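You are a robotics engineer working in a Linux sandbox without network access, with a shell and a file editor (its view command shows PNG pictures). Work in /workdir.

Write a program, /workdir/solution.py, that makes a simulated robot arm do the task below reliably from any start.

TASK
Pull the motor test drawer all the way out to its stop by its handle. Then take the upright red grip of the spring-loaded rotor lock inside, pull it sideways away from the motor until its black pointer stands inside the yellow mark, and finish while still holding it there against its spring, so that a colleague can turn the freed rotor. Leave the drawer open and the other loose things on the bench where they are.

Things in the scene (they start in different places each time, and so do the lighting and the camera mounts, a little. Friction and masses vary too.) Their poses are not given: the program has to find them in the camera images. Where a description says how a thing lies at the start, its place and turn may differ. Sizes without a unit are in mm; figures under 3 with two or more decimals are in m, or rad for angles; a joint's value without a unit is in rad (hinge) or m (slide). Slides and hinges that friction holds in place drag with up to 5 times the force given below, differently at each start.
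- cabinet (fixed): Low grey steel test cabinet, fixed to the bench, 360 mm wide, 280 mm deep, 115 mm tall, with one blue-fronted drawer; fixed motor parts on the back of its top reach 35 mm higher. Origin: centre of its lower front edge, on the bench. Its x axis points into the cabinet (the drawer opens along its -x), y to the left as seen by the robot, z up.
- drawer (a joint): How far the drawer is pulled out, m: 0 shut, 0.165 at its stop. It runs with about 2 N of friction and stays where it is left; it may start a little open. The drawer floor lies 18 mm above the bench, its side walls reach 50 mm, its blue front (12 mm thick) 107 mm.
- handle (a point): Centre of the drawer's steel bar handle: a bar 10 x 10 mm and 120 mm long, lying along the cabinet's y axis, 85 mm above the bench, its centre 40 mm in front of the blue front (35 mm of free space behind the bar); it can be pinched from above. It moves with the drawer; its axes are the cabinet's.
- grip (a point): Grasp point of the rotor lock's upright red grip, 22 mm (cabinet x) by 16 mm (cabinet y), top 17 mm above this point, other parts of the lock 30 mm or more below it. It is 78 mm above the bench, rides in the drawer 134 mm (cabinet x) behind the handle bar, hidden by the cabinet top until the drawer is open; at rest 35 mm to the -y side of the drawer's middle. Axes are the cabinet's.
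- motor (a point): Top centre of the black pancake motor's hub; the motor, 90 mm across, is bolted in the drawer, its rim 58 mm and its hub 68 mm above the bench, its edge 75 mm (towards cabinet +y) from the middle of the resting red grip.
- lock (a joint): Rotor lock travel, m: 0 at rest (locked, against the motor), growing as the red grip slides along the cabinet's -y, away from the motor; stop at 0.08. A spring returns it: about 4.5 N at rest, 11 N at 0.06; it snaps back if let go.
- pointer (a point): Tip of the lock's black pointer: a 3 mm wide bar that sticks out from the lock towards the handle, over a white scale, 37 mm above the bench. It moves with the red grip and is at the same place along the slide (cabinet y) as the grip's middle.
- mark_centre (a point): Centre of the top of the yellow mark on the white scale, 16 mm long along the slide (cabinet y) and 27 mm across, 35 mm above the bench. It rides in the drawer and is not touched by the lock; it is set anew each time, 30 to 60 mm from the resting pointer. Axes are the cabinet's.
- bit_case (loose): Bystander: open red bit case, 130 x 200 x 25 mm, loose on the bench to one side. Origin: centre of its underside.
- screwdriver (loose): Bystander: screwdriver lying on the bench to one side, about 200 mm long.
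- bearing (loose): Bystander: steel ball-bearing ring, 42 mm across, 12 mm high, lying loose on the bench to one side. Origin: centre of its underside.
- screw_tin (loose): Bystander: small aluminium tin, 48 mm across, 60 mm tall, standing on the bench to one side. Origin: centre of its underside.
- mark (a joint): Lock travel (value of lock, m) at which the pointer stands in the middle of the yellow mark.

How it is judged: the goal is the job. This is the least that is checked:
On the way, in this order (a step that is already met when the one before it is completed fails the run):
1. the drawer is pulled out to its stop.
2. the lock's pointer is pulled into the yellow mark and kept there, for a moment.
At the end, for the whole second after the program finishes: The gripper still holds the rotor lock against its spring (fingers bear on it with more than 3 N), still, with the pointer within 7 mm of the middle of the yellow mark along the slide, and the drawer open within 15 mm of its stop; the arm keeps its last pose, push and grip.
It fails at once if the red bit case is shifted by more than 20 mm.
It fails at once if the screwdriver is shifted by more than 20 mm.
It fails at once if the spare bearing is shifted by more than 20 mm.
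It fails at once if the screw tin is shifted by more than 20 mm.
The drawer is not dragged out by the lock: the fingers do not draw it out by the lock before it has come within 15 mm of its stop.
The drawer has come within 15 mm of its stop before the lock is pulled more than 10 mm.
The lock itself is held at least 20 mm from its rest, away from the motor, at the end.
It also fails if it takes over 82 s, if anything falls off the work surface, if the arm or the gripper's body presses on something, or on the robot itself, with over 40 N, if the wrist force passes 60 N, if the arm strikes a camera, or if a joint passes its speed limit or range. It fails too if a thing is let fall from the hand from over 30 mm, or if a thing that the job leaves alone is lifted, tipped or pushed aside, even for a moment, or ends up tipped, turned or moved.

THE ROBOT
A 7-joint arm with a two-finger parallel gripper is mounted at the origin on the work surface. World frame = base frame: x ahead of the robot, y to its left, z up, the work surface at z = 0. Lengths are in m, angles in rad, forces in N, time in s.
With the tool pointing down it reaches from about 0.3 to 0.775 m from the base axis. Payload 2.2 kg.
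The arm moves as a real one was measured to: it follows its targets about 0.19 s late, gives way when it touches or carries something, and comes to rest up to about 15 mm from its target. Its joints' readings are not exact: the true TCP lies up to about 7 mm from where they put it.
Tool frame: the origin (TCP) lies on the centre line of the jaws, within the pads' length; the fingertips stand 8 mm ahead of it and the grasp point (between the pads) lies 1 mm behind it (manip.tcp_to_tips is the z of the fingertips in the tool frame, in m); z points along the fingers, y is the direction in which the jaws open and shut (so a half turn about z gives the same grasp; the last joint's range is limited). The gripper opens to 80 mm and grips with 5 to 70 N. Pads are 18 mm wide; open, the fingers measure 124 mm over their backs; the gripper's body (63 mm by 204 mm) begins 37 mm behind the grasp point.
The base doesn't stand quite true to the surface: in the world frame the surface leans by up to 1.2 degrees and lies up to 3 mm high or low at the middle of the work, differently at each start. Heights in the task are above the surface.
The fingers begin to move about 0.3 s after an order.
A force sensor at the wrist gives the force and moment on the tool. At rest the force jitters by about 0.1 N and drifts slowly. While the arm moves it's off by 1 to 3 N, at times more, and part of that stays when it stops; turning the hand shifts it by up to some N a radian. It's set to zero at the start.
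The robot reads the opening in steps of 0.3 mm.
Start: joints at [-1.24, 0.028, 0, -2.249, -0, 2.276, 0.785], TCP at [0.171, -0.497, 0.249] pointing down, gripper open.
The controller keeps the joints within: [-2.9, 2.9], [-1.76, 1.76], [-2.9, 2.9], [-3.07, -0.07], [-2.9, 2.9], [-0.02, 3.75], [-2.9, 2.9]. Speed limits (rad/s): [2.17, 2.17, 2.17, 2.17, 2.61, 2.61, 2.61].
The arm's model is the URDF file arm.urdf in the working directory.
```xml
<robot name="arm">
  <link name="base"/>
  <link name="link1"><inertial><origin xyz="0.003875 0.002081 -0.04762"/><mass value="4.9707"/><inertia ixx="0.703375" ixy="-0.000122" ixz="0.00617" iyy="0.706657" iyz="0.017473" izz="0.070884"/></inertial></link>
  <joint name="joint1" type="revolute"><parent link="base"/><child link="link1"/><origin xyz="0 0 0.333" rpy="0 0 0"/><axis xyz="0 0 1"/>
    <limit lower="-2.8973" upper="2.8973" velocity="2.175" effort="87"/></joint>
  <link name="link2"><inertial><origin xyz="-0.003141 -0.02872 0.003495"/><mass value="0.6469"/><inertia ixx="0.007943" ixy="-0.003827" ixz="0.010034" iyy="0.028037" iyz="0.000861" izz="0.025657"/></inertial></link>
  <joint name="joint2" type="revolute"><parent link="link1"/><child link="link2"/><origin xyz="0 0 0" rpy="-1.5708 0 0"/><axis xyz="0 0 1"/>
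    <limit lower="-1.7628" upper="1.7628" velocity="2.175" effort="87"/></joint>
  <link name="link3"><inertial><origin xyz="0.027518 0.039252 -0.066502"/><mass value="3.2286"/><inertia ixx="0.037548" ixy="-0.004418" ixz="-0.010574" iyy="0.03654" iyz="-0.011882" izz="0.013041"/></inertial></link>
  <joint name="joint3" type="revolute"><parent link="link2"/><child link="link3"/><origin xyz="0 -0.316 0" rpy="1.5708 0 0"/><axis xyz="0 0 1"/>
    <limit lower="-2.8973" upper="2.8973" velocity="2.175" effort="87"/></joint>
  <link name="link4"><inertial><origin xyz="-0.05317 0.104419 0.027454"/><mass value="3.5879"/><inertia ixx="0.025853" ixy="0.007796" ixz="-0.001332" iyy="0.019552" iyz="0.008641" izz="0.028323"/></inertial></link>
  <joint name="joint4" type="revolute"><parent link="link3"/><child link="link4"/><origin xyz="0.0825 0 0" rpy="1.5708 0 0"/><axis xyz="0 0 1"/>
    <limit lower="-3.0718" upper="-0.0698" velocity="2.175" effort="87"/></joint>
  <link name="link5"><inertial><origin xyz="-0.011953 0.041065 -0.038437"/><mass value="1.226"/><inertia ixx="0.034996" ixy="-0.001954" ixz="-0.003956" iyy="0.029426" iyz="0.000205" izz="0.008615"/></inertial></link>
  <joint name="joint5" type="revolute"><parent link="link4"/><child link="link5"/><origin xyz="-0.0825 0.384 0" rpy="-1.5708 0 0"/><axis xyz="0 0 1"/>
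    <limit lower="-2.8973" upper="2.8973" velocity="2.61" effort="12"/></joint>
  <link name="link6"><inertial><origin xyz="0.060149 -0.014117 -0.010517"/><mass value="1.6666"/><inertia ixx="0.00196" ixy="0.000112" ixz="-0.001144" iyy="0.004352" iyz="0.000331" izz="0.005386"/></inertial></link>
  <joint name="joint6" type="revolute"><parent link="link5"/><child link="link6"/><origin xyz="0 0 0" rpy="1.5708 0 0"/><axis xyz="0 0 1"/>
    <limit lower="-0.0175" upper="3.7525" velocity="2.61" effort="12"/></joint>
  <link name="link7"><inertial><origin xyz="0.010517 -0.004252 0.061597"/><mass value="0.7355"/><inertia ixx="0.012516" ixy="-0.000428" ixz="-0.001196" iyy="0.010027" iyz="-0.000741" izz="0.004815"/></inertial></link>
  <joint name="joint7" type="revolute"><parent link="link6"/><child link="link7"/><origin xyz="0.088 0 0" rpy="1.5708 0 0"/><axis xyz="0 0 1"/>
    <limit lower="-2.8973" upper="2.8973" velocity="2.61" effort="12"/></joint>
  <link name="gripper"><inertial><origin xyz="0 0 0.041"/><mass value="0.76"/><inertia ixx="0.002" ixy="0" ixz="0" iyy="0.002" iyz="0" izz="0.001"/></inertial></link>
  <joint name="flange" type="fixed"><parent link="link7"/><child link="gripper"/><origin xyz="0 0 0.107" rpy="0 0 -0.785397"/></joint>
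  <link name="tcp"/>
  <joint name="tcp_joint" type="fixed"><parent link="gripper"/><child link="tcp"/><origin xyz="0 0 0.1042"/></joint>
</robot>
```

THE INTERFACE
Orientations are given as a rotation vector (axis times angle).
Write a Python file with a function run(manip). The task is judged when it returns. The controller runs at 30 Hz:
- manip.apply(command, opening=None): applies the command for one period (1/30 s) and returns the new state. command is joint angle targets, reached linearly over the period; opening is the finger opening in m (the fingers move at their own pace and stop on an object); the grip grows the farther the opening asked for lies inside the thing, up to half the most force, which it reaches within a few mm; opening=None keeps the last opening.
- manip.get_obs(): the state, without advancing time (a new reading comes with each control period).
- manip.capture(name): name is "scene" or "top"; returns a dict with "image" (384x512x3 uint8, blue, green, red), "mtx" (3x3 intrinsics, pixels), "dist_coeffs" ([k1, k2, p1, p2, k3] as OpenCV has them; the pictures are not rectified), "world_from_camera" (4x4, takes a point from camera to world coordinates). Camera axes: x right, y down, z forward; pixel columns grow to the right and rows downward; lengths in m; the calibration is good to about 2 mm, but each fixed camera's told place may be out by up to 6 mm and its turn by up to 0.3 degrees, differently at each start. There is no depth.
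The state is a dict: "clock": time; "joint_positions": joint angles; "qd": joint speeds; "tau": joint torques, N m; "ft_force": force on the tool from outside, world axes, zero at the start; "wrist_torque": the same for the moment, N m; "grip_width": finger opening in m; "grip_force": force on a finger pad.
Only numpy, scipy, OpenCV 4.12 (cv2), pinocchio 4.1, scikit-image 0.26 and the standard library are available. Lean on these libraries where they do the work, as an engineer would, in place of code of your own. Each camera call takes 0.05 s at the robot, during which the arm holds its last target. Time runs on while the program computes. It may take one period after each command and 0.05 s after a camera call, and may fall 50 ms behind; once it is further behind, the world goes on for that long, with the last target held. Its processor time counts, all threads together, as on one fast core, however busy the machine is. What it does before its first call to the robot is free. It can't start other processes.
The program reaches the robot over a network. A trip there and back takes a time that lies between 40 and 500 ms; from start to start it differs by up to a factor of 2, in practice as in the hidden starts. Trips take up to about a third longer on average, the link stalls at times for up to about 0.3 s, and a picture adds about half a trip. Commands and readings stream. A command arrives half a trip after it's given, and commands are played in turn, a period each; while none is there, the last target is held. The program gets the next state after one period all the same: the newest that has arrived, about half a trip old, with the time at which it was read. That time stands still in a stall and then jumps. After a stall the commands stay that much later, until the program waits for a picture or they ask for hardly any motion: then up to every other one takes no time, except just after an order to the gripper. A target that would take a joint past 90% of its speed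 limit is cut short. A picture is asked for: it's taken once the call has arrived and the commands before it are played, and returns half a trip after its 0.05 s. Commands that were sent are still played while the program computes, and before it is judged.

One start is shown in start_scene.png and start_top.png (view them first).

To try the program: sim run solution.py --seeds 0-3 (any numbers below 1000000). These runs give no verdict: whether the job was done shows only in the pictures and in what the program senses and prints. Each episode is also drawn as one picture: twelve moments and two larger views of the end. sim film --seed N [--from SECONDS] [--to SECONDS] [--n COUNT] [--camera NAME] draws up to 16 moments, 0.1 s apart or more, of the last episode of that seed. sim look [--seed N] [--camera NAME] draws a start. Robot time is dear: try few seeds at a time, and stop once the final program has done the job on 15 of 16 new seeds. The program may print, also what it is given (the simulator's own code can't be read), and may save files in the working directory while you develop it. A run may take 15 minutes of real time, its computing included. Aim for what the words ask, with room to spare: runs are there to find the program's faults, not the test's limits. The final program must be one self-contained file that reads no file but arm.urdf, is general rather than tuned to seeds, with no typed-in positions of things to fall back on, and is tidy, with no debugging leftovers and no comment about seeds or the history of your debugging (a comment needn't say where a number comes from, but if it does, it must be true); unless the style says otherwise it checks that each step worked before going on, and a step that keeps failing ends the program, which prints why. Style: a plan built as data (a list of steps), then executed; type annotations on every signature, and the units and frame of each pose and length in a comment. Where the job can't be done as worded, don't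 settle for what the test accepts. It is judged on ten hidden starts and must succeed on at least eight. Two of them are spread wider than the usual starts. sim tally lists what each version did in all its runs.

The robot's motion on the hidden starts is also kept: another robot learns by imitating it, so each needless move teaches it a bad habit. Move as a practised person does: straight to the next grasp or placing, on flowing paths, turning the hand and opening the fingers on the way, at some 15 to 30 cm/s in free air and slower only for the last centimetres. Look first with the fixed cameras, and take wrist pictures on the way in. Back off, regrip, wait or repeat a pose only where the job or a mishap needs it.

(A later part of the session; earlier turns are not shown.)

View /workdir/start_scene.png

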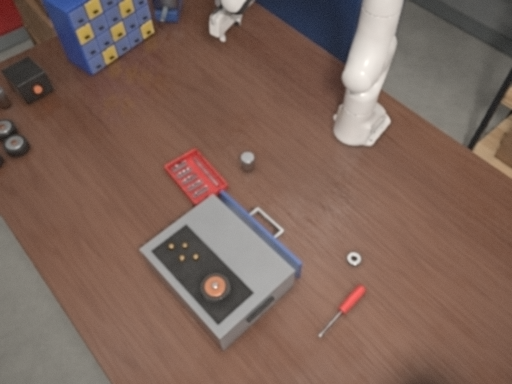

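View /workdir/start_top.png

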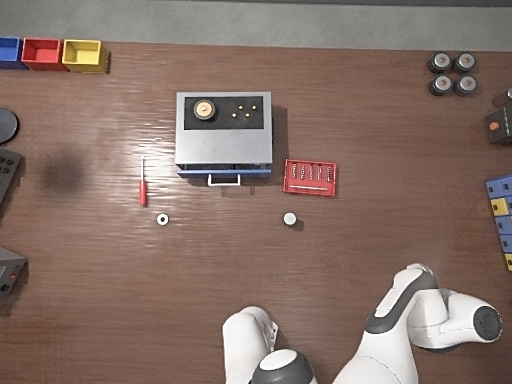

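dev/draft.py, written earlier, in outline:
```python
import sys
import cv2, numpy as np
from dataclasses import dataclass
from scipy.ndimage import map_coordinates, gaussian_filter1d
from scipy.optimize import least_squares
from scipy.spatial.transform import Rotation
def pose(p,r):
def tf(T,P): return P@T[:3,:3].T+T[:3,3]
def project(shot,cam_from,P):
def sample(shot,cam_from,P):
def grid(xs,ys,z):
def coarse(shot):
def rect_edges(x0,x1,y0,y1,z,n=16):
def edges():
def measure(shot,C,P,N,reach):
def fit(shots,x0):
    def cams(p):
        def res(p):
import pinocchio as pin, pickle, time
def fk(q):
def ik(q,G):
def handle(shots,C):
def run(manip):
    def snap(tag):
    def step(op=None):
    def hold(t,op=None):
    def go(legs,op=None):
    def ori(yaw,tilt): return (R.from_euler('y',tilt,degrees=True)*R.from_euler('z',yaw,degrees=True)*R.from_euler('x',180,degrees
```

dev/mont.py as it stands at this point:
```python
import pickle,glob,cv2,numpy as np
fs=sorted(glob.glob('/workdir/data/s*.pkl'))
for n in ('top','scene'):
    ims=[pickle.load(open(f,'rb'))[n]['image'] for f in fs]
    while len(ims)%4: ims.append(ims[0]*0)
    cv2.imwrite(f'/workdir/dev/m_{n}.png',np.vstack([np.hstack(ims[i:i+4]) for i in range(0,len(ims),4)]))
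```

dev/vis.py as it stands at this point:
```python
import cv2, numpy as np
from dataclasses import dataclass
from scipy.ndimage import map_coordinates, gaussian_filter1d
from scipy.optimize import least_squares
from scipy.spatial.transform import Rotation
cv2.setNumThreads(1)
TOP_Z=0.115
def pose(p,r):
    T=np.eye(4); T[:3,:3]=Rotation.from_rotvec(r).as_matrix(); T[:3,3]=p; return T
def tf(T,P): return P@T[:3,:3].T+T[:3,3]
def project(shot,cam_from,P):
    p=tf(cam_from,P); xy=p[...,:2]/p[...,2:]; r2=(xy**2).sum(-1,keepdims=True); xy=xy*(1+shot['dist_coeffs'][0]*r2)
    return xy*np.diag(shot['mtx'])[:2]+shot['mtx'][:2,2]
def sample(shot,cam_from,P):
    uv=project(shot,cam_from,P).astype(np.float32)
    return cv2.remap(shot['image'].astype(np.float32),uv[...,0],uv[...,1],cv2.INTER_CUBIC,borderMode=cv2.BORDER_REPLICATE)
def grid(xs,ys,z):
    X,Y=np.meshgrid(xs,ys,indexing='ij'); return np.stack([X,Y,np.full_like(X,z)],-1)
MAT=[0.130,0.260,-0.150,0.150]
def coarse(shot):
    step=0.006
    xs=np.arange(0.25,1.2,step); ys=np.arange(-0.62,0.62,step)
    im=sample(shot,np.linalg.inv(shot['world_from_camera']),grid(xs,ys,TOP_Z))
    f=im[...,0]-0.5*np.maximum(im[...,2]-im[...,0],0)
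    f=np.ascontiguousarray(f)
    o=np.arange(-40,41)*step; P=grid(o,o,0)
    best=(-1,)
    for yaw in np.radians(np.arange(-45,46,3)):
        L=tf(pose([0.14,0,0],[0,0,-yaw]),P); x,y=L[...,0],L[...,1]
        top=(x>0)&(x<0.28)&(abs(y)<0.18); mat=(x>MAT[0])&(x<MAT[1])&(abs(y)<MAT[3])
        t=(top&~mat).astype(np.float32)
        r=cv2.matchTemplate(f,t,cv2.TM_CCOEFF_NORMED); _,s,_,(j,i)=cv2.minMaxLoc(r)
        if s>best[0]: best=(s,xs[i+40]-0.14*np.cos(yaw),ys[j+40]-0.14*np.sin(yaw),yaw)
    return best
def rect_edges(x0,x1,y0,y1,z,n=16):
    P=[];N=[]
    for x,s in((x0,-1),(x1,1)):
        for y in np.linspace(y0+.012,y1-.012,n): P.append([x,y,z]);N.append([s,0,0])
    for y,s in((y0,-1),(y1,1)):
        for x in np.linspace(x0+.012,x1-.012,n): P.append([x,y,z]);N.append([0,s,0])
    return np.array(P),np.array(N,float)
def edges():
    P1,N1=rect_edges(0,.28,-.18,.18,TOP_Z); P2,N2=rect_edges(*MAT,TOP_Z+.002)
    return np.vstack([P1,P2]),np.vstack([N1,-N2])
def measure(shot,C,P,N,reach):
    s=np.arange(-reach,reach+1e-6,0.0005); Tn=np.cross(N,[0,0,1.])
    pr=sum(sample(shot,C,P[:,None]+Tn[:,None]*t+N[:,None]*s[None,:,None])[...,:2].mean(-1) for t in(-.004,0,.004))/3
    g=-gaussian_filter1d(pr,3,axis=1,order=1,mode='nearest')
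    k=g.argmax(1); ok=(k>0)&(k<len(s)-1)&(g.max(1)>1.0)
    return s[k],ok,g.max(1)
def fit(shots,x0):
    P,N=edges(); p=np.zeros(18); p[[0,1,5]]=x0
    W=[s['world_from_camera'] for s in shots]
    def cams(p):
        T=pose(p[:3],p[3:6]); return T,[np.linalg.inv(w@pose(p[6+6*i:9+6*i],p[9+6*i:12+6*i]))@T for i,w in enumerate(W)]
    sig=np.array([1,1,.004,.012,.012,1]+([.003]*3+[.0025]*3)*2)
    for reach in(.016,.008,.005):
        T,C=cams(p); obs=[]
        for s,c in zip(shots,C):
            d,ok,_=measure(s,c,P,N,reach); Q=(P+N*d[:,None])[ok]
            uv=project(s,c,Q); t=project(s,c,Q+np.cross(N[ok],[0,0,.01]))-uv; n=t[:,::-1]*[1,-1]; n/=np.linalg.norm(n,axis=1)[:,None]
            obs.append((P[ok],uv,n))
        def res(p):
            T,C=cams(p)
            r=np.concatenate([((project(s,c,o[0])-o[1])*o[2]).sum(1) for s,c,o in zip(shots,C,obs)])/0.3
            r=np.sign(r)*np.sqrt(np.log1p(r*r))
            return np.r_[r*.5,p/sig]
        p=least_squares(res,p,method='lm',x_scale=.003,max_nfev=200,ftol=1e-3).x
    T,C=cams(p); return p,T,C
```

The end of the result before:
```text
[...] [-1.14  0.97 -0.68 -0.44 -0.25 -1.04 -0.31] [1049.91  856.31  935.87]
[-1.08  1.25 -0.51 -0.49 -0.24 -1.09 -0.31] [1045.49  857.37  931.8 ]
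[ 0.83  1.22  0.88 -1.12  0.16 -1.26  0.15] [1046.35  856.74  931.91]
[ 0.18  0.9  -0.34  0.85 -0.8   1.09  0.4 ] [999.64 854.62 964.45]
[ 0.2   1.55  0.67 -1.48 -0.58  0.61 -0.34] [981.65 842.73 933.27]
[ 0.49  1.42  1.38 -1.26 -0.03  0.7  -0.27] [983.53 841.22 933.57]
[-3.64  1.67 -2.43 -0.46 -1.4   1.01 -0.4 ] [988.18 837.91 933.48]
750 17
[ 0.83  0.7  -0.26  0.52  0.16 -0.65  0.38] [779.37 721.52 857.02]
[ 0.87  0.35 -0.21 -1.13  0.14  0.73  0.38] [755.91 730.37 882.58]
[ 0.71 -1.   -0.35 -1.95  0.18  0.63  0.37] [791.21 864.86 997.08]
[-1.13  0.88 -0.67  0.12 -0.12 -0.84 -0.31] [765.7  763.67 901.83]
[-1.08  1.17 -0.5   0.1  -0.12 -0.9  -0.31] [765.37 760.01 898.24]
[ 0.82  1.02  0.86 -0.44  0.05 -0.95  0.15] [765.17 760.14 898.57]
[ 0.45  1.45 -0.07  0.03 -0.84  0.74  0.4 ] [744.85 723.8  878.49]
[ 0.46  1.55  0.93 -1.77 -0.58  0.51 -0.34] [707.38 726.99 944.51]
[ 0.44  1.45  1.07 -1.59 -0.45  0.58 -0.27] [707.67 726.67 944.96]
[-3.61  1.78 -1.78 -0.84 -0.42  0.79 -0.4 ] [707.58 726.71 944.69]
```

```bash
cd /workdir; cat > dev/k2.py <<'E'
import sys,glob; sys.path.insert(0,'dev')
from draft import *
np.set_printoptions(precision=2,suppress=True,linewidth=220)
def ik2(q,G):
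    w=np.array([1e4]*3+[50]*3); P=np.zeros((2,7)); P[0,2]=P[1,4]=7
    for _ in range(30):
        T=fk(q); J=pin.computeFrameJacobian(m,D,q,F,pin.LOCAL_WORLD_ALIGNED)
        e=np.r_[G[:3,3]-T[:3,3],pin.log3(G[:3,:3]@T[:3,:3].T)]
        q=q+.5*np.linalg.lstsq(np.vstack([J*w[:,None],P]),np.r_[e*w,-P@q],rcond=None)[0]
    return q,np.degrees(e[3:])
for r in (.26,.28,.3,.32,.36,.45,.66):
  for tilt in (0,6,10):
    for dy in (20,):
        G=np.eye(4); G[:3,:3]=(R.from_euler('z',dy,degrees=True)*R.from_euler('y',-tilt,degrees=True)*R.from_euler('z',-90,degrees=True)*R.from_euler('x',180,degrees=True)).as_matrix(); G[:3,3]=[r,0,.083]
        q,e=ik2(np.array([0,0,0,-2.6,0,2.7,2.3]),G); fk(q); print(r,tilt,q,e,D.oMi[5].translation)
E
python3 dev/k2.py
```

```text
0.26 0 [-0.   -0.18  0.   -3.15 -0.    2.97  2.01] [-0.  0.  0.] [ 0.17 -0.    0.29]
0.26 6 [ 0.11 -0.16 -0.12 -3.2   0.03  3.13  1.97] [ 0.93 -0.09  0.09] [ 0.15 -0.    0.28]
0.26 10 [ 0.13 -0.13 -0.19 -3.23 -0.08  3.26  2.03] [ 1.92 -0.03  0.32] [ 0.14 -0.01  0.28]
0.28 0 [-0.   -0.13  0.   -3.09 -0.    2.96  2.01] [-0.  0.  0.] [ 0.19 -0.    0.29]
0.28 6 [ 0.12 -0.12 -0.11 -3.14  0.05  3.12  1.96] [ 1.19 -0.13  0.11] [0.17 0.   0.28]
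0.28 10 [ 0.12 -0.09 -0.17 -3.17 -0.08  3.25  2.05] [2.42 0.06 0.41] [ 0.16 -0.01  0.28]
0.3 0 [-0.   -0.08  0.   -3.03 -0.    2.95  2.01] [-0.  0.  0.] [ 0.21 -0.    0.29]
0.3 6 [ 0.1  -0.07 -0.09 -3.08  0.08  3.1   1.94] [ 1.4  -0.19  0.13] [0.19 0.   0.28]
0.3 10 [ 0.09 -0.05 -0.12 -3.12 -0.07  3.23  2.05] [2.93 0.14 0.49] [ 0.18 -0.01  0.28]
0.32 0 [-0.   -0.04  0.   -2.97 -0.    2.93  2.01] [-0.  0.  0.] [ 0.23 -0.    0.29]
0.32 6 [ 0.06 -0.03 -0.04 -3.02  0.11  3.08  1.92] [ 1.45 -0.22  0.13] [0.21 0.01 0.29]
0.32 10 [ 0.03 -0.02 -0.04 -3.06 -0.03  3.21  2.03] [3.3  0.1  0.55] [ 0.2  -0.    0.28]
0.36 0 [-0.    0.04 -0.   -2.85 -0.    2.89  2.01] [-0.  0.  0.] [ 0.27 -0.    0.29]
0.36 6 [-0.02  0.04  0.04 -2.9   0.12  3.04  1.91] [ 1.11 -0.18  0.1 ] [0.25 0.01 0.29]
0.36 10 [-0.1   0.05  0.12 -2.93  0.1   3.14  1.93] [ 2.85 -0.32  0.45] [0.24 0.   0.28]
0.45 0 [ 0.    0.22 -0.   -2.56 -0.    2.78  2.01] [-0.  0.  0.] [ 0.36 -0.    0.29]
0.45 6 [-0.06  0.21  0.07 -2.62  0.07  2.93  1.93] [ 0.37 -0.04  0.04] [0.34 0.   0.28]
0.45 10 [-0.15  0.21  0.15 -2.66  0.11  3.03  1.89] [ 0.89 -0.15  0.14] [0.33 0.   0.28]
0.66 0 [ 0.    0.66 -0.   -1.77 -0.    2.43  2.01] [-0.  0.  0.] [0.57 0.   0.29]
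0.66 6 [-0.04  0.63  0.03 -1.86  0.03  2.59  1.97] [ 0.07 -0.    0.01] [ 0.55 -0.    0.28]
0.66 10 [-0.07  0.62  0.06 -1.91  0.05  2.69  1.94] [ 0.13 -0.01  0.02] [ 0.54 -0.01  0.28]
```

```bash
cd /workdir; cat > solution.py <<'E'
"""Open the motor test drawer, then pull the rotor lock into its yellow mark and hold it there.

Lengths are in m, angles in rad, forces in N and times in s. Frames:
  world    the robot's base frame;
  cabinet  origin at the centre of the lower front edge, x into the cabinet, y to the left, z up;
  tool     origin at the TCP, z along the fingers, y along the jaws' travel.
A pose named a_from_b is a 4x4 matrix that takes points from frame b to frame a.
"""
from collections import Counter, deque
from dataclasses import dataclass, field
from typing import Any, Callable, Optional

import cv2
import numpy as np
import pinocchio as pin
from scipy.ndimage import gaussian_filter1d
from scipy.optimize import least_squares
from scipy.spatial.transform import Rotation

cv2.setNumThreads(1)

Array = np.ndarray
Shot = dict[str, Array]  # a picture with its calibration, as manip.capture returns it

# The cabinet's build (m, cabinet frame). Rectangles are (x min, x max, y min, y max).
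TOP = (0.0, 0.280, -0.180, 0.180)
TOP_Z = 0.115
MAT = (0.130, 0.260, -0.150, 0.150)  # the black mat on the cabinet's top
MAT_Z = 0.117
DRAWER_STROKE = 0.165
HANDLE_SHUT_X = -0.052
HANDLE_OPEN_X = HANDLE_SHUT_X - DRAWER_STROKE
HANDLE_Z = 0.085
HANDLE_THICKNESS = 0.010
GRIP_BEHIND_HANDLE = 0.134
GRIP_REST_Y = -0.035
GRIP_Z = 0.078
GRIP_TOP_Z = 0.095
GRIP_THICKNESS = 0.016
MARK_BEHIND_HANDLE = 0.080
MARK_Z = 0.035
MARK_LENGTH = 0.016
SPRING_PRELOAD = 4.5  # N
SPRING_RATE = (11.0 - SPRING_PRELOAD) / 0.06  # N/m

# The arm.
PERIOD = 1 / 30  # s
ARM_LAG = 0.2  # s
ARM_STIFFNESS = 510.0  # N/m, sideways at the TCP
ARM_FRICTION = 0.0025  # m by which the TCP stops short of its target
JOINT_MARGIN = 0.04  # rad kept clear of each joint limit
FORCE_LIMIT = 32.0  # N at the wrist, beyond which a move is broken off

# Motion.
TRAVEL_SPEED = 0.28  # m/s
NEAR_SPEED = 0.17  # m/s
CONTACT_SPEED = 0.07  # m/s
TURN_SPEED = 1.7  # rad/s
BLEND_PERIODS = 15  # length of the window that rounds a path's corners, start and end
LEAN = np.radians(10)  # towards the robot: lifts the hand's body clear of the cabinet's top
HANDLE_OPENING = 0.036  # m
RELEASE_OPENING = 0.028  # m
GRIP_OPENING = 0.054  # m
STOP_OVERDRIVE = 0.028  # m that the target runs past the drawer's stop, as the arm gives way
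LOCK_TOLERANCE = 0.0015  # m
RETRY_SHIFTS = (0.0, 0.008, -0.008)  # m along the jaws, for each attempt at a grasp
MAX_ATTEMPTS = len(RETRY_SHIFTS)


class StepFailed(Exception):
    """A step's check did not hold."""


def require(condition: bool, reason: str) -> None:
    if not condition:
        raise StepFailed(reason)


# ---------------------------------------------------------------- geometry

def make_pose(position: Array, rotvec: Array) -> Array:
    """4x4 pose from a position (m) and a rotation vector (rad), both in the parent frame."""
    pose = np.eye(4)
    pose[:3, :3] = pin.exp3(np.asarray(rotvec, float))
    pose[:3, 3] = position
    return pose


def transform(a_from_b: Array, points: Array) -> Array:
    """Points (..., 3; m) in frame b, expressed in frame a."""
    return points @ a_from_b[:3, :3].T + a_from_b[:3, 3]


def plane_grid(xs: Array, ys: Array, z: float) -> Array:
    """Level grid of points (len(xs), len(ys), 3), in the frame and unit of its arguments."""
    x, y = np.meshgrid(xs, ys, indexing="ij")
    return np.stack([x, y, np.full_like(x, z)], axis=-1)


def hand_down(yaw: float, lean: float) -> Array:
    """Tool rotation in the cabinet frame: fingers down, turned by yaw (rad; at 0 the jaws travel
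    along y), with the wrist leaning away from the cabinet by lean (rad)."""
    return Rotation.from_euler("xzy", [np.pi, yaw, -lean]).as_matrix()


# ---------------------------------------------------------------- vision

@dataclass
class View:
    """A picture, and the pose (m) of the frame in which it is read."""
    shot: Shot
    camera_from_frame: Array

    def project(self, points: Array) -> Array:
        """Pixels (..., 2) of points (..., 3; m, the view's frame)."""
        in_camera = transform(self.camera_from_frame, points).reshape(-1, 3)
        x, y = (in_camera[:, :2] / in_camera[:, 2:]).T
        k1, k2, p1, p2, k3 = self.shot["dist_coeffs"]
        r2 = x * x + y * y
        radial = 1 + r2 * (k1 + r2 * (k2 + r2 * k3))
        distorted = np.stack([x * radial + 2 * p1 * x * y + p2 * (r2 + 2 * x * x),
                              y * radial + 2 * p2 * x * y + p1 * (r2 + 2 * y * y)], axis=-1)
        pixels = distorted @ self.shot["mtx"][:2, :2].T + self.shot["mtx"][:2, 2]
        return pixels.reshape(*points.shape[:-1], 2)

    def colours(self, points: Array) -> Array:
        """Blue, green and red (3, rows, columns) at points (rows, columns, 3; m, the view's frame)."""
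        pixels = self.project(points).astype(np.float32)
        image = cv2.remap(self.shot["image"].astype(np.float32), pixels, None, cv2.INTER_CUBIC,
                          borderMode=cv2.BORDER_REPLICATE)
        return np.moveaxis(image, -1, 0)

    def paleness(self, points: Array) -> Array:
        """High on grey and steel, low on wood and black, at points as for colours()."""
        return self.colours(points)[:2].mean(axis=0)


def inside(rectangle: tuple[float, ...], points: Array) -> Array:
    """Which points (..., 3) lie over the rectangle (both m, cabinet frame)."""
    x, y = points[..., 0], points[..., 1]
    return (x > rectangle[0]) & (x < rectangle[1]) & (y > rectangle[2]) & (y < rectangle[3])


def search_cabinet(shot: Shot) -> tuple[float, float, float]:
    """Rough x, y (m) and yaw (rad) of the cabinet in the world, by matching its top's pattern."""
    cell, half = 0.006, 40  # m per cell; half the template's side in cells
    xs, ys = np.arange(0.2, 1.25, cell), np.arange(-0.7, 0.7, cell)  # m, world
    view = View(shot, np.linalg.inv(shot["world_from_camera"]))
    blue, _, red = view.colours(plane_grid(xs, ys, TOP_Z))
    greyness = blue - 0.5 * np.maximum(red - blue, 0)
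    span = np.arange(-half, half + 1) * cell
    half_depth = TOP[1] / 2
    matches = []
    for yaw in np.radians(np.arange(-51, 52, 3)):
        points = transform(make_pose([half_depth, 0, 0], [0, 0, -yaw]), plane_grid(span, span, 0.0))
        template = (inside(TOP, points) & ~inside(MAT, points)).astype(np.float32)
        _, score, _, (j, i) = cv2.minMaxLoc(cv2.matchTemplate(greyness, template, cv2.TM_CCOEFF_NORMED))
        matches.append((score, xs[i + half] - half_depth * np.cos(yaw),
                        ys[j + half] - half_depth * np.sin(yaw), yaw))
    score, x, y, yaw = max(matches)
    require(score > 0.5, f"nothing looks like the cabinet (best match {score:.2f})")
    return x, y, yaw


def outline(rectangle: tuple[float, ...], z: float) -> tuple[Array, Array]:
    """Points (m) along a level rectangle's sides and their outward normals, cabinet frame."""
    x0, x1, y0, y1 = rectangle
    inset, count = 0.012, 16
    xs, ys = np.linspace(x0 + inset, x1 - inset, count), np.linspace(y0 + inset, y1 - inset, count)
    points = [(x, y, z) for x in (x0, x1) for y in ys] + [(x, y, z) for y in (y0, y1) for x in xs]
    normals = np.repeat([(-1.0, 0, 0), (1, 0, 0), (0, -1, 0), (0, 1, 0)], count, axis=0)
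    return np.array(points), normals


def find_edges(view: View, points: Array, normals: Array, reach: float) -> tuple[Array, Array, Array]:
    """Look within reach (m) of points (m, cabinet frame) for a pale-to-dark edge along the normals.
    Returns which points have one, and for those its pixel and its unit normal in the picture."""
    offsets = np.arange(-reach, reach, 0.0005)
    tangents = np.cross(normals, [0, 0, 1])
    lines = points[:, None] + normals[:, None] * offsets[:, None]
    profiles = np.mean([view.paleness(lines + tangents[:, None] * t) for t in (-0.004, 0, 0.004)], axis=0)
    fall = -gaussian_filter1d(profiles, 3, axis=1, order=1, mode="nearest")
    peak = fall.argmax(axis=1)
    found = (peak > 0) & (peak < len(offsets) - 1) & (fall.max(axis=1) > 0.8)
    edges = lines[np.arange(len(points)), peak][found]
    pixels = view.project(edges)
    across = (view.project(edges + 0.01 * tangents[found]) - pixels)[:, ::-1] * [1, -1]
    return found, pixels, across / np.linalg.norm(across, axis=1, keepdims=True)


def fit_cabinet(shots: dict[str, Shot]) -> tuple[Array, dict[str, View]]:
    """Fit the edges of the cabinet's top and mat in all pictures, letting each camera's pose be a
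    little off. Returns world_from_cabinet (m) and the pictures as views in the cabinet frame."""
    top_points, top_normals = outline(TOP, TOP_Z)
    mat_points, mat_normals = outline(MAT, MAT_Z)
    points, normals = np.vstack([top_points, mat_points]), np.vstack([top_normals, -mat_normals])
    # Unknowns: the cabinet's pose (m, rad; world), then for each camera its pose error (m, rad;
    # camera frame) and how far its blur makes pale areas swell (m).
    spread = np.array([1, 1, 0.004, 0.012, 0.012, 1] + ([0.003] * 3 + [0.0025] * 3 + [0.002]) * len(shots))
    unknowns = np.zeros(len(spread))
    unknowns[[0, 1, 5]] = search_cabinet(shots["top"])

    def views_for(values: Array) -> list[View]:
        cabinet = make_pose(values[:3], values[3:6])
        return [View(shot, np.linalg.inv(shot["world_from_camera"] @ make_pose(e[:3], e[3:6])) @ cabinet)
                for shot, e in zip(shots.values(), values[6:].reshape(-1, 7))]

    def pixel_errors(values: Array, edges: list[tuple[Array, Array, Array]]) -> Array:
        return np.concatenate([
            ((view.project((points + swell * normals)[found]) - pixels) * across).sum(axis=1)
            for view, swell, (found, pixels, across) in zip(views_for(values), values[12::7], edges)])

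    def residuals(values: Array, edges: list[tuple[Array, Array, Array]]) -> Array:
        errors = pixel_errors(values, edges) / 0.3
        cauchy = np.sign(errors) * np.sqrt(np.log1p(errors ** 2))
        return np.concatenate([0.5 * cauchy, values / spread])

    for reach in (0.018, 0.008, 0.005):
        edges = [find_edges(view, points, normals, reach) for view in views_for(unknowns)]
        unknowns = least_squares(residuals, unknowns, args=(edges,), method="lm", x_scale=0.003,
                                 ftol=1e-3, max_nfev=250).x
    share = np.sum(np.abs(pixel_errors(unknowns, edges)) < 0.6) / (len(points) * len(shots))
    require(share > 0.55, f"only {share:.0%} of the cabinet's edges fit the pictures")
    return make_pose(unknowns[:3], unknowns[3:6]), dict(zip(shots, views_for(unknowns)))


def locate_handle(views: list[View]) -> float:
    """x of the handle bar (m, cabinet frame): a pale line with darker ground on both sides."""
    cell = 0.0005
    xs = np.arange(HANDLE_OPEN_X - 0.02, HANDLE_SHUT_X + 0.015, cell)
    grid = plane_grid(xs, np.linspace(-0.045, 0.045, 31), HANDLE_Z + 0.003)
    side = round(HANDLE_THICKNESS / cell)
    ridges = []
    for view in views:
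        profile = gaussian_filter1d(np.median(view.paleness(grid), axis=1), 4)
        ridges.append(profile[side:-side] - np.maximum(profile[:-2 * side], profile[2 * side:]))
    ridge = np.mean(ridges, axis=0)
    require(ridge.max() > 12, "the handle does not show in the pictures")
    return float(xs[side + ridge.argmax()])


def locate_drawer(view: View) -> Optional[float]:
    """How far the drawer is out (m), from the red grip's top; None if the grip does not show."""
    cell = 0.001
    xs = np.arange(HANDLE_OPEN_X + GRIP_BEHIND_HANDLE - 0.035, 0.0, cell)  # m, cabinet frame
    blue, green, red = view.colours(plane_grid(xs, GRIP_REST_Y + np.linspace(-0.005, 0.005, 6), GRIP_TOP_Z))
    redness = ((red - np.maximum(green, blue)) / (red + 20)).mean(axis=1)
    if redness.max() < 0.2:
        return None
    on_grip = xs[redness > redness.max() / 2]
    # Seen from the robot's side, the grip's far edge is that of its top, 11 mm from its middle.
    return float(HANDLE_SHUT_X + GRIP_BEHIND_HANDLE - (on_grip.max() - 0.011))


def locate_mark(view: View) -> Optional[float]:
    """Lock travel (m) to the yellow mark's middle in the open drawer; None unless all of it shows."""
    cell = 0.0005
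    travels = np.arange(0.010, 0.085, cell)
    xs = HANDLE_OPEN_X + MARK_BEHIND_HANDLE + np.linspace(-0.007, 0.009, 9)  # m, cabinet frame
    blue, green, red = view.colours(plane_grid(xs, GRIP_REST_Y - travels, MARK_Z))
    yellowness = gaussian_filter1d(((np.minimum(red, green) - blue) / (green + 20)).mean(axis=0), 2)
    yellowness -= np.percentile(yellowness, 25)
    on_mark = travels[yellowness > yellowness.max() / 2]
    if yellowness.max() < 0.1 or abs(np.ptp(on_mark) - MARK_LENGTH) > 0.004:
        return None
    return float(on_mark[0] + on_mark[-1]) / 2


# ---------------------------------------------------------------- the arm

@dataclass
class Leg:
    """A straight piece of a path."""
    position: Array  # m, cabinet frame: the TCP at the leg's end
    rotation: Array  # 3x3, cabinet frame: the tool at the leg's end
    speed: float  # m/s
    opening: Optional[float] = None  # m, ordered at the leg's start


class Arm:
    """Streams smooth tool paths to the robot and reads its state, both in the cabinet frame."""

    def __init__(self, manip: Any) -> None:
        self.model = pin.buildModelFromUrdf("arm.urdf")
        self.data = self.model.createData()
        self.tcp = self.model.getFrameId("tcp")
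        self.manip = manip
        self.state = manip.get_obs()
        self.command = np.array(self.state["joint_positions"])  # rad
        self.world_from_cabinet = np.eye(4)  # m; set once the cabinet is found
        self.trip = 0.0  # s, there and back over the network; estimated at each picture
        self.trail: deque[tuple[float, Array]] = deque(maxlen=6)  # (s, TCP in m, cabinet frame)

    def tool_pose(self, joints: Array) -> Array:
        """cabinet_from_tool (m) at these joint angles (rad)."""
        pin.framesForwardKinematics(self.model, self.data, joints)
        return np.linalg.solve(self.world_from_cabinet, self.data.oMf[self.tcp].homogeneous)

    def target(self) -> Array:
        """cabinet_from_tool (m), as last commanded."""
        return self.tool_pose(self.command)

    def position(self) -> Array:
        """The TCP (m, cabinet frame) by the joints' readings."""
        return self.tool_pose(self.state["joint_positions"])[:3, 3]

    def force(self) -> Array:
        """Force on the tool (N, cabinet frame)."""
        return self.world_from_cabinet[:3, :3].T @ self.state["ft_force"]

    def solve(self, joints: Array, goal: Array, iterations: int = 2) -> Array:
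        """Joint angles (rad) near the given ones for the tool pose goal (m, cabinet frame).
        Position comes first; the rotation yields a little to the joint limits and to keeping the
        arm in its own plane, which carries it smoothly past the straight-wrist singularity."""
        world_goal = self.world_from_cabinet @ goal
        task_weights = np.array([1e4] * 3 + [50.0] * 3)
        plane_weights = np.array([0, 0, 10.0, 0, 10.0, 0, 0])
        low = self.model.lowerPositionLimit + JOINT_MARGIN
        high = self.model.upperPositionLimit - JOINT_MARGIN
        for _ in range(iterations):
            jacobian = pin.computeFrameJacobian(self.model, self.data, joints, self.tcp, pin.LOCAL_WORLD_ALIGNED)
            pin.framesForwardKinematics(self.model, self.data, joints)
            tool = self.data.oMf[self.tcp]
            error = np.concatenate([world_goal[:3, 3] - tool.translation,
                                    pin.log3(world_goal[:3, :3] @ tool.rotation.T)])
            rows = np.vstack([jacobian * task_weights[:, None], np.diag(plane_weights), 10 * np.eye(7)])
            wanted = np.concatenate([error * task_weights, -plane_weights * joints, np.zeros(7)])
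            joints = joints + lsq_linear(rows, wanted, (low - joints, high - joints), method="bvls").x
        return joints

    def tick(self, opening: Optional[float] = None) -> None:
        """Send the current command, and the opening (m) if one is given, for one period."""
        self.state = self.manip.apply(self.command, opening)
        if not self.trail or self.state["clock"] > self.trail[-1][0]:
            self.trail.append((self.state["clock"], self.position()))

    def follow(self, legs: list[Leg], guarded: bool = True) -> None:
        """Run through the legs in one flowing move; if guarded, break off on a large force."""
        start = self.target()
        knots, times = [np.concatenate([start[:3, 3], np.zeros(3)])], [0.0]
        for leg in legs:
            knots.append(np.concatenate([leg.position, pin.log3(leg.rotation @ start[:3, :3].T)]))
            change = knots[-1] - knots[-2]
            times.append(times[-1] + max(np.linalg.norm(change[:3]) / leg.speed,
                                         np.linalg.norm(change[3:]) / TURN_SPEED, PERIOD))
        window = np.hanning(BLEND_PERIODS + 2)[1:-1]
        clock = np.arange(2 - BLEND_PERIODS, times[-1] / PERIOD + BLEND_PERIODS) * PERIOD
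        path = np.column_stack([np.convolve(np.interp(clock, times, values), window / window.sum(), "valid")
                                for values in np.transpose(knots)])
        orders = {round(time / PERIOD): leg.opening for time, leg in zip(times, legs)}
        for index, point in enumerate(path):
            goal = make_pose(point[:3], point[3:])
            goal[:3, :3] = goal[:3, :3] @ start[:3, :3]
            self.command = self.solve(self.command, goal)
            self.tick(orders.get(index))
            force = np.linalg.norm(self.force())
            require(not guarded or force < FORCE_LIMIT, f"the hand met {force:.0f} N on its way")

    def is_still(self) -> bool:
        (then, before), (now, after) = self.trail[0], self.trail[-1]
        return bool(np.linalg.norm(after - before) < 0.003 * (now - then))

    def wait_until(self, condition: Callable[[], bool], timeout: float) -> None:
        """Hold the pose until the condition is met or the timeout (s) has passed."""
        for _ in range(round(timeout / PERIOD)):
            if condition():
                return
            self.tick()

    def settle(self, at_least: float = 0.0) -> None:
        """Wait for the readings to catch up, at_least (s) longer, and until the arm is at rest."""
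        for _ in range(round((self.trip + at_least) / PERIOD)):
            self.tick()
        self.wait_until(self.is_still, 2.0)

    def is_holding(self, thickness: float) -> bool:
        """Whether the fingers press on something about this thick (m)."""
        return self.state["grip_force"] > 15 and -0.003 < self.state["grip_width"] - thickness < 0.005

    def close(self) -> None:
        """Shut the fingers and wait until they press on something or have met."""
        self.tick(0.0)
        self.wait_until(lambda: self.state["grip_force"] > 25 or self.state["grip_width"] < 0.002, 3.0)
        self.wait_until(self.is_still, 1.0)

    def capture(self, camera: str) -> Shot:
        before = self.manip.get_obs()["clock"]
        shot = self.manip.capture(camera)
        self.state = self.manip.get_obs()
        self.trip = float(np.clip((self.state["clock"] - before - 0.05) / 1.5, 0.1, 0.7))
        return shot


# ---------------------------------------------------------------- the steps

@dataclass
class Job:
    """What the steps learn and hand on to each other."""
    arm: Arm
    views: dict[str, View] = field(default_factory=dict)  # latest pictures, in the cabinet frame
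    shift: float = 0.0  # m along the jaws, for the current attempt at a grasp
    handle_yaw: float = 0.0  # rad, cabinet frame: the hand's turn at the handle
    handle_x: float = 0.0  # m, cabinet frame: the handle as the cameras see it
    stop_x: float = 0.0  # m, cabinet frame, by the joints' readings: the handle at the stop
    mark_travel: float = 0.0  # m of lock travel to the mark's middle
    rest_y: float = 0.0  # m, cabinet frame, by the joints' readings: the held grip at rest

    def look(self, camera: str) -> View:
        self.views[camera] = View(self.arm.capture(camera), self.views[camera].camera_from_frame)
        return self.views[camera]


def find_cabinet(job: Job) -> None:
    shots = {camera: job.arm.capture(camera) for camera in ("top", "scene")}
    job.arm.world_from_cabinet, job.views = fit_cabinet(shots)
    job.handle_yaw = choose_handle_yaw(job.arm)


def choose_handle_yaw(arm: Arm) -> float:
    """Of the two equal pinches of the bar (yaw in rad, cabinet frame), the one nearer the hand's
    turn at the start, unless the pull would bring the last joint close to its limit."""
    cabinet_yaw = np.arctan2(arm.world_from_cabinet[1, 0], arm.world_from_cabinet[0, 0])
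    ends = np.array([[HANDLE_SHUT_X, 0, 0], [HANDLE_OPEN_X - STOP_OVERDRIVE, 0, 0]])  # m, cabinet frame
    x, y, _ = transform(arm.world_from_cabinet, ends).T
    last_joint = np.pi / 4 + np.arctan2(y, x) - (cabinet_yaw - np.pi / 2)  # rad, hand straight down
    return -np.pi / 2 if last_joint.max() < arm.model.upperPositionLimit[-1] - 0.15 else np.pi / 2


def find_handle(job: Job) -> None:
    job.handle_x = locate_handle(list(job.views.values()))


def lean_at(arm: Arm, position: Array) -> float:
    """The hand's lean (rad) at a position (m, cabinet frame): less near the base, where the elbow
    is folded almost to its limit."""
    radius = np.linalg.norm(transform(arm.world_from_cabinet, position)[:2])
    return float(np.interp(radius, [0.29, 0.36], [0.0, LEAN]))


def pinch_handle(job: Job) -> None:
    arm = job.arm
    # m, cabinet frame: the bar well up between the pads
    grasp = np.array([job.handle_x + job.shift, 0.0, HANDLE_Z - 0.002])
    rotation = hand_down(job.handle_yaw, lean_at(arm, grasp))
    aim = grasp + [ARM_FRICTION, 0, -ARM_FRICTION]
    along = rotation[:, 2]
    arm.follow([Leg(aim - 0.10 * along, rotation, TRAVEL_SPEED, HANDLE_OPENING),
                Leg(aim - 0.03 * along, rotation, NEAR_SPEED),
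                Leg(aim, rotation, CONTACT_SPEED)])
    arm.close()
    require(arm.is_holding(HANDLE_THICKNESS), f"the fingers closed to {arm.state['grip_width'] * 1e3:.0f} mm")
    require(arm.position()[2] - grasp[2] < 0.010, "the fingers did not get down over the bar")


def pull_drawer(job: Job) -> None:
    arm = job.arm
    # m, cabinet frame: where the TCP should stand with the drawer at its stop
    stop = np.array([arm.position()[0] + HANDLE_OPEN_X - job.handle_x, *arm.target()[1:3, 3]])
    beyond = stop - [STOP_OVERDRIVE, 0, 0]
    rotation = hand_down(job.handle_yaw, lean_at(arm, beyond))
    arm.follow([Leg(stop + [0.005, 0, 0], rotation, NEAR_SPEED), Leg(beyond, rotation, CONTACT_SPEED)])
    arm.settle()
    job.stop_x = arm.position()[0]
    require(arm.is_holding(HANDLE_THICKNESS), "the handle slipped out of the fingers")
    require(job.stop_x - stop[0] < 0.014, f"the drawer stuck {(job.stop_x - stop[0]) * 1e3:.0f} mm short")
    require(arm.force()[0] > 4.0, "the drawer's stop was not felt")


def release_handle(job: Job) -> None:
    """Ease off the pull as the fingers open, keeping just enough not to push the drawer back,
    and confirm the drawer's position from above."""
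    arm = job.arm
    target = arm.target()
    eased = np.array([job.stop_x - 0.003, *target[1:3, 3]])  # m, cabinet frame
    arm.follow([Leg(eased, target[:3, :3], TRAVEL_SPEED, RELEASE_OPENING)])
    drawer = locate_drawer(job.look("top"))
    arm.wait_until(lambda: arm.state["grip_width"] > RELEASE_OPENING - 0.006, 2.0)
    require(arm.state["grip_force"] < 5, "the fingers did not let go")
    if drawer is not None:
        require(drawer > DRAWER_STROKE - 0.008, f"the drawer is only {drawer * 1e3:.0f} mm out")


def read_mark(job: Job) -> None:
    travel = locate_mark(job.views["top"])
    if travel is None:
        travel = locate_mark(job.look("scene"))
    require(travel is not None, "neither camera shows the whole yellow mark")
    job.mark_travel = travel


def take_grip(job: Job) -> None:
    arm = job.arm
    # m, cabinet frame: a little to the motor's side, so that closing seats the lock at its rest
    grasp = np.array([job.stop_x + GRIP_BEHIND_HANDLE, GRIP_REST_Y + 0.003 + job.shift, GRIP_Z])
    rotation = hand_down(0.0, LEAN)
    aim = grasp + [ARM_FRICTION, 0, -ARM_FRICTION]
    above = aim - 0.06 * rotation[:, 2]
    legs = [Leg(above, rotation, NEAR_SPEED, GRIP_OPENING),
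            Leg(aim - 0.025 * rotation[:, 2], rotation, NEAR_SPEED),
            Leg(aim, rotation, CONTACT_SPEED)]
    start = arm.target()
    if start[2, 3] < TOP_Z:  # still at the handle: arc over the drawer's front, turning on the way
        lifted = start[:3, 3] - 0.055 * start[:3, 2]
        crest = (lifted + above) / 2 + [0, 0, 0.018]
        legs = [Leg(lifted, start[:3, :3], NEAR_SPEED),
                Leg(crest, hand_down(job.handle_yaw / 2, LEAN), NEAR_SPEED)] + legs
    arm.follow(legs)
    arm.close()
    require(arm.is_holding(GRIP_THICKNESS), f"the fingers closed to {arm.state['grip_width'] * 1e3:.0f} mm")
    require(arm.position()[2] - grasp[2] < 0.010, "the fingers did not get down over the grip")


def nudge_along_slide(arm: Arm, distance: float) -> None:
    """Move the target by distance (m) along the cabinet's y and let the arm come to rest."""
    target = arm.target()
    arm.follow([Leg(target[:3, 3] + [0, distance, 0], target[:3, :3], CONTACT_SPEED)])
    arm.settle(ARM_LAG)


def seat_lock(job: Job) -> None:
    """Take the lock's zero. If the hand bears against the spring it may have drawn the lock off
    its rest, so it eases towards the motor first."""
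    arm = job.arm
    pull = arm.force()[1]
    if pull > SPRING_PRELOAD - 1.5:
        nudge_along_slide(arm, (pull + 1.0) / ARM_STIFFNESS + ARM_FRICTION)
    require(arm.force()[1] < SPRING_PRELOAD - 1.5, "the lock does not come back to its rest")
    job.rest_y = arm.position()[1]


def pull_lock(job: Job) -> None:
    """Pull to the mark, aiming past it by what the spring bends the arm, then trim what is left."""
    arm = job.arm
    goal_y = job.rest_y - job.mark_travel  # m, cabinet frame
    give = (SPRING_PRELOAD + SPRING_RATE * job.mark_travel) / ARM_STIFFNESS + ARM_FRICTION
    target = arm.target()
    # m, cabinet frame: drawn slightly outwards, which keeps the drawer against its stop
    aim = np.array([arm.position()[0] - 0.003, goal_y - give, target[2, 3]])
    arm.follow([Leg(aim, target[:3, :3], CONTACT_SPEED)])
    arm.settle(ARM_LAG)
    for _ in range(5):
        error = goal_y - arm.position()[1]
        if abs(error) < LOCK_TOLERANCE or not arm.is_holding(GRIP_THICKNESS):
            break
        nudge_along_slide(arm, error * (1 + SPRING_RATE / ARM_STIFFNESS))
    error = goal_y - arm.position()[1]
    require(arm.is_holding(GRIP_THICKNESS), "the grip slipped out of the fingers")
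    require(arm.force()[1] > 3.0, "the lock's spring is not felt")
    require(abs(error) < 2 * LOCK_TOLERANCE, f"the pointer stays {abs(error) * 1e3:.0f} mm off the mark")


# ---------------------------------------------------------------- recoveries

def look_again(job: Job) -> None:
    for camera in job.views:
        job.look(camera)


def let_go(arm: Arm, opening: float) -> Array:
    """Take the load off the hand and open it to opening (m). Returns cabinet_from_tool (m)."""
    arm.follow([Leg(arm.position(), arm.target()[:3, :3], CONTACT_SPEED)], guarded=False)
    arm.tick(opening)
    arm.settle(0.6)
    return arm.target()


def back_off_handle(job: Job) -> None:
    """Lift the hand off the handle and out of the cameras' way, and take new pictures."""
    pose = let_go(job.arm, RELEASE_OPENING)
    if pose[2, 3] < TOP_Z + 0.03:
        lifted = pose[:3, 3] - 0.09 * pose[:3, 2]  # m, cabinet frame
        job.arm.follow([Leg(lifted, pose[:3, :3], NEAR_SPEED),
                        Leg(lifted + [0, -0.19, 0.02], pose[:3, :3], TRAVEL_SPEED)], guarded=False)
        job.arm.settle()
    look_again(job)


def back_off_grip(job: Job) -> None:
    """Let the lock return gently if it is held, then lift the hand off it."""
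    arm = job.arm
    if arm.is_holding(GRIP_THICKNESS) and arm.position()[1] < job.rest_y < 0:
        nudge_along_slide(arm, job.rest_y - arm.target()[1, 3])
    pose = let_go(arm, GRIP_OPENING)
    arm.follow([Leg(pose[:3, 3] - 0.06 * pose[:3, 2], pose[:3, :3], NEAR_SPEED)], guarded=False)


# ---------------------------------------------------------------- the plan

@dataclass(frozen=True)
class Step:
    name: str
    action: Callable[[Job], None]  # raises StepFailed if its check does not hold
    recovery: Optional[Callable[[Job], None]]  # run after a failure
    resume_at: Callable[[Job], None]  # the action to go on with after a failure


PLAN = [
    Step("find the cabinet", find_cabinet, None, find_cabinet),
    Step("find the handle", find_handle, look_again, find_handle),
    Step("pinch the handle", pinch_handle, back_off_handle, find_handle),
    Step("pull the drawer to its stop", pull_drawer, back_off_handle, find_handle),
    Step("release the handle", release_handle, back_off_handle, find_handle),
    Step("read the mark", read_mark, back_off_handle, read_mark),
    Step("take the red grip", take_grip, back_off_grip, take_grip),
    Step("seat the lock", seat_lock, back_off_grip, take_grip),
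    Step("pull the lock into the mark", pull_lock, back_off_grip, take_grip),
]


def execute(plan: list[Step], job: Job) -> None:
    failures: Counter[str] = Counter()
    actions = [step.action for step in plan]
    index = 0
    while index < len(plan):
        step = plan[index]
        job.shift = RETRY_SHIFTS[failures[step.name]]
        try:
            step.action(job)
            index += 1
        except StepFailed as failure:
            failures[step.name] += 1
            print(f"Could not {step.name}: {failure}.")
            if failures[step.name] == MAX_ATTEMPTS:
                print(f"Giving up after {MAX_ATTEMPTS} attempts.")
                return
            if step.recovery is not None:
                step.recovery(job)
            index = actions.index(step.resume_at)
    held = job.rest_y - job.arm.position()[1]
    print(f"Holding the lock {held * 1e3:.1f} mm out; the mark is at {job.mark_travel * 1e3:.1f} mm.")


def run(manip: Any) -> None:
    execute(PLAN, Job(Arm(manip)))
E
sed -i 's/import least_squares/import least_squares, lsq_linear/' solution.py
cat > dev/wrap.py <<'E'

import pickle as _pk, time as _tm
class _M:
    def __init__(s,m): s.m=m; s.log=[]; s.pics=[]
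    def get_obs(s): return s.m.get_obs()
    def apply(s,q,op=None):
        o=s.m.apply(q,op); s.log.append((q.copy(),o,op)); return o
    def capture(s,n):
        p=s.m.capture(n); s.pics.append((n,len(s.log),p)); return p
def run(manip):
    M=_M(manip); job=Job(Arm(M)); marks=[]; new={}
    def w(st):
        def f(j):
            try: st.action(j)
            finally:
                a=j.arm; marks.append((st.name,len(M.log)))
                print('%-28s t=%.1f'%(st.name,a.state['clock']),np.round(a.target()[:3,3]*1e3,1),np.round(a.position()*1e3,1),'F',np.round(a.force(),1),'w %.1f trip %.2f'%(a.state['grip_width']*1e3,a.trip))
        new[st.action]=f; return f
    fs=[w(s) for s in PLAN]
    execute([Step(s.name,f,s.recovery,new[s.resume_at]) for s,f in zip(PLAN,fs)],job)
    rest=job.views['top'].shot; n=len(M.log)
    for i in range(30): job.arm.tick()
    print('cab',np.round(job.arm.world_from_cabinet[:3,3],3),np.round(np.degrees(pin.log3(job.arm.world_from_cabinet[:3,:3])),1),'hx',round(job.handle_x,4),'drawer',locate_drawer(job.views['top']),'after1s',np.round(job.arm.position()*1e3,1))
    end={c:M.capture(c) for c in ('top','scene')}
    _pk.dump(dict(log=M.log,pics=M.pics,marks=marks,W=job.arm.world_from_cabinet,C={k:v.camera_from_frame for k,v in job.views.items()},rest=rest,end=end,mark=job.mark_travel,held=job.rest_y-job.arm.position()[1]),open(f'/workdir/data/v{_tm.time():.3f}.pkl','wb'))
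E
cat > dev/t2.py <<'E'
import sys,glob,pickle,time; sys.path.insert(0,'.')
from solution import *
np.set_printoptions(precision=1,suppress=True,linewidth=200)
for f in sorted(glob.glob('data/s*.pkl')):
    d=pickle.load(open(f,'rb')); t=time.time(); W,V=fit_cabinet(d); print(W[:3,3]*1e3,np.degrees(pin.log3(W[:3,:3])),[round(locate_handle(v)*1e3,1) for v in ([V['top']],[V['scene']],list(V.values()))],'%.2f'%(time.time()-t))
d=pickle.load(open(sorted(glob.glob('data/run*'))[0],'rb')); W,V=fit_cabinet(dict(top=d['sh'][0],scene=d['sh'][1]))
for k,n in enumerate(V):
    v=View(d['pics'][1][2][k],V[n].camera_from_frame); print(n,locate_drawer(v),locate_mark(v),locate_handle([v]))
E
python3 dev/t2.py
```

```text
[588.3 208.8  -4.8] [ 0.3  0.7 15.4] [-63.5, -65.0, -64.0] 0.19
[646.6  73.7   2.3] [  0.5   0.1 -16.7] [-57.0, -58.0, -57.5] 0.18
[ 568.8 -132.5   -3.4] [  0.7  -0.1 -14.1] [-72.5, -73.5, -73.0] 0.18
[541.5  -6.2  -1.4] [-0.1 -0.9  2.9] [-91.5, -90.0, -91.0] 0.16
[682.9   3.   -1.5] [ -0.5   0.8 -14.5] [-89.5, -91.0, -90.5] 0.18
[562.6  61.2  -1. ] [ 0.7  0.2 -7.4] [-62.5, -64.0, -63.0] 0.18
[588.2 -46.8  -0.3] [-0.1  0.5 -4.1] [-58.5, -58.5, -58.5] 0.16
[610.9 -39.4  -1. ] [ 0.5 -0.3 -9.4] [-58.0, -60.0, -58.5] 0.17
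[590.6  69.1  -1.7] [-0.3  0.   9.8] [-58.0, -61.0, -59.5] 0.19
[ 615.2 -142.8   -2.1] [-0.2  0.5  9.5] [-83.0, -83.5, -83.0] 0.19
top 0.16599999999999998 None -0.11899999999999988
scene 0.15399999999999997 None -0.07949999999999985
```

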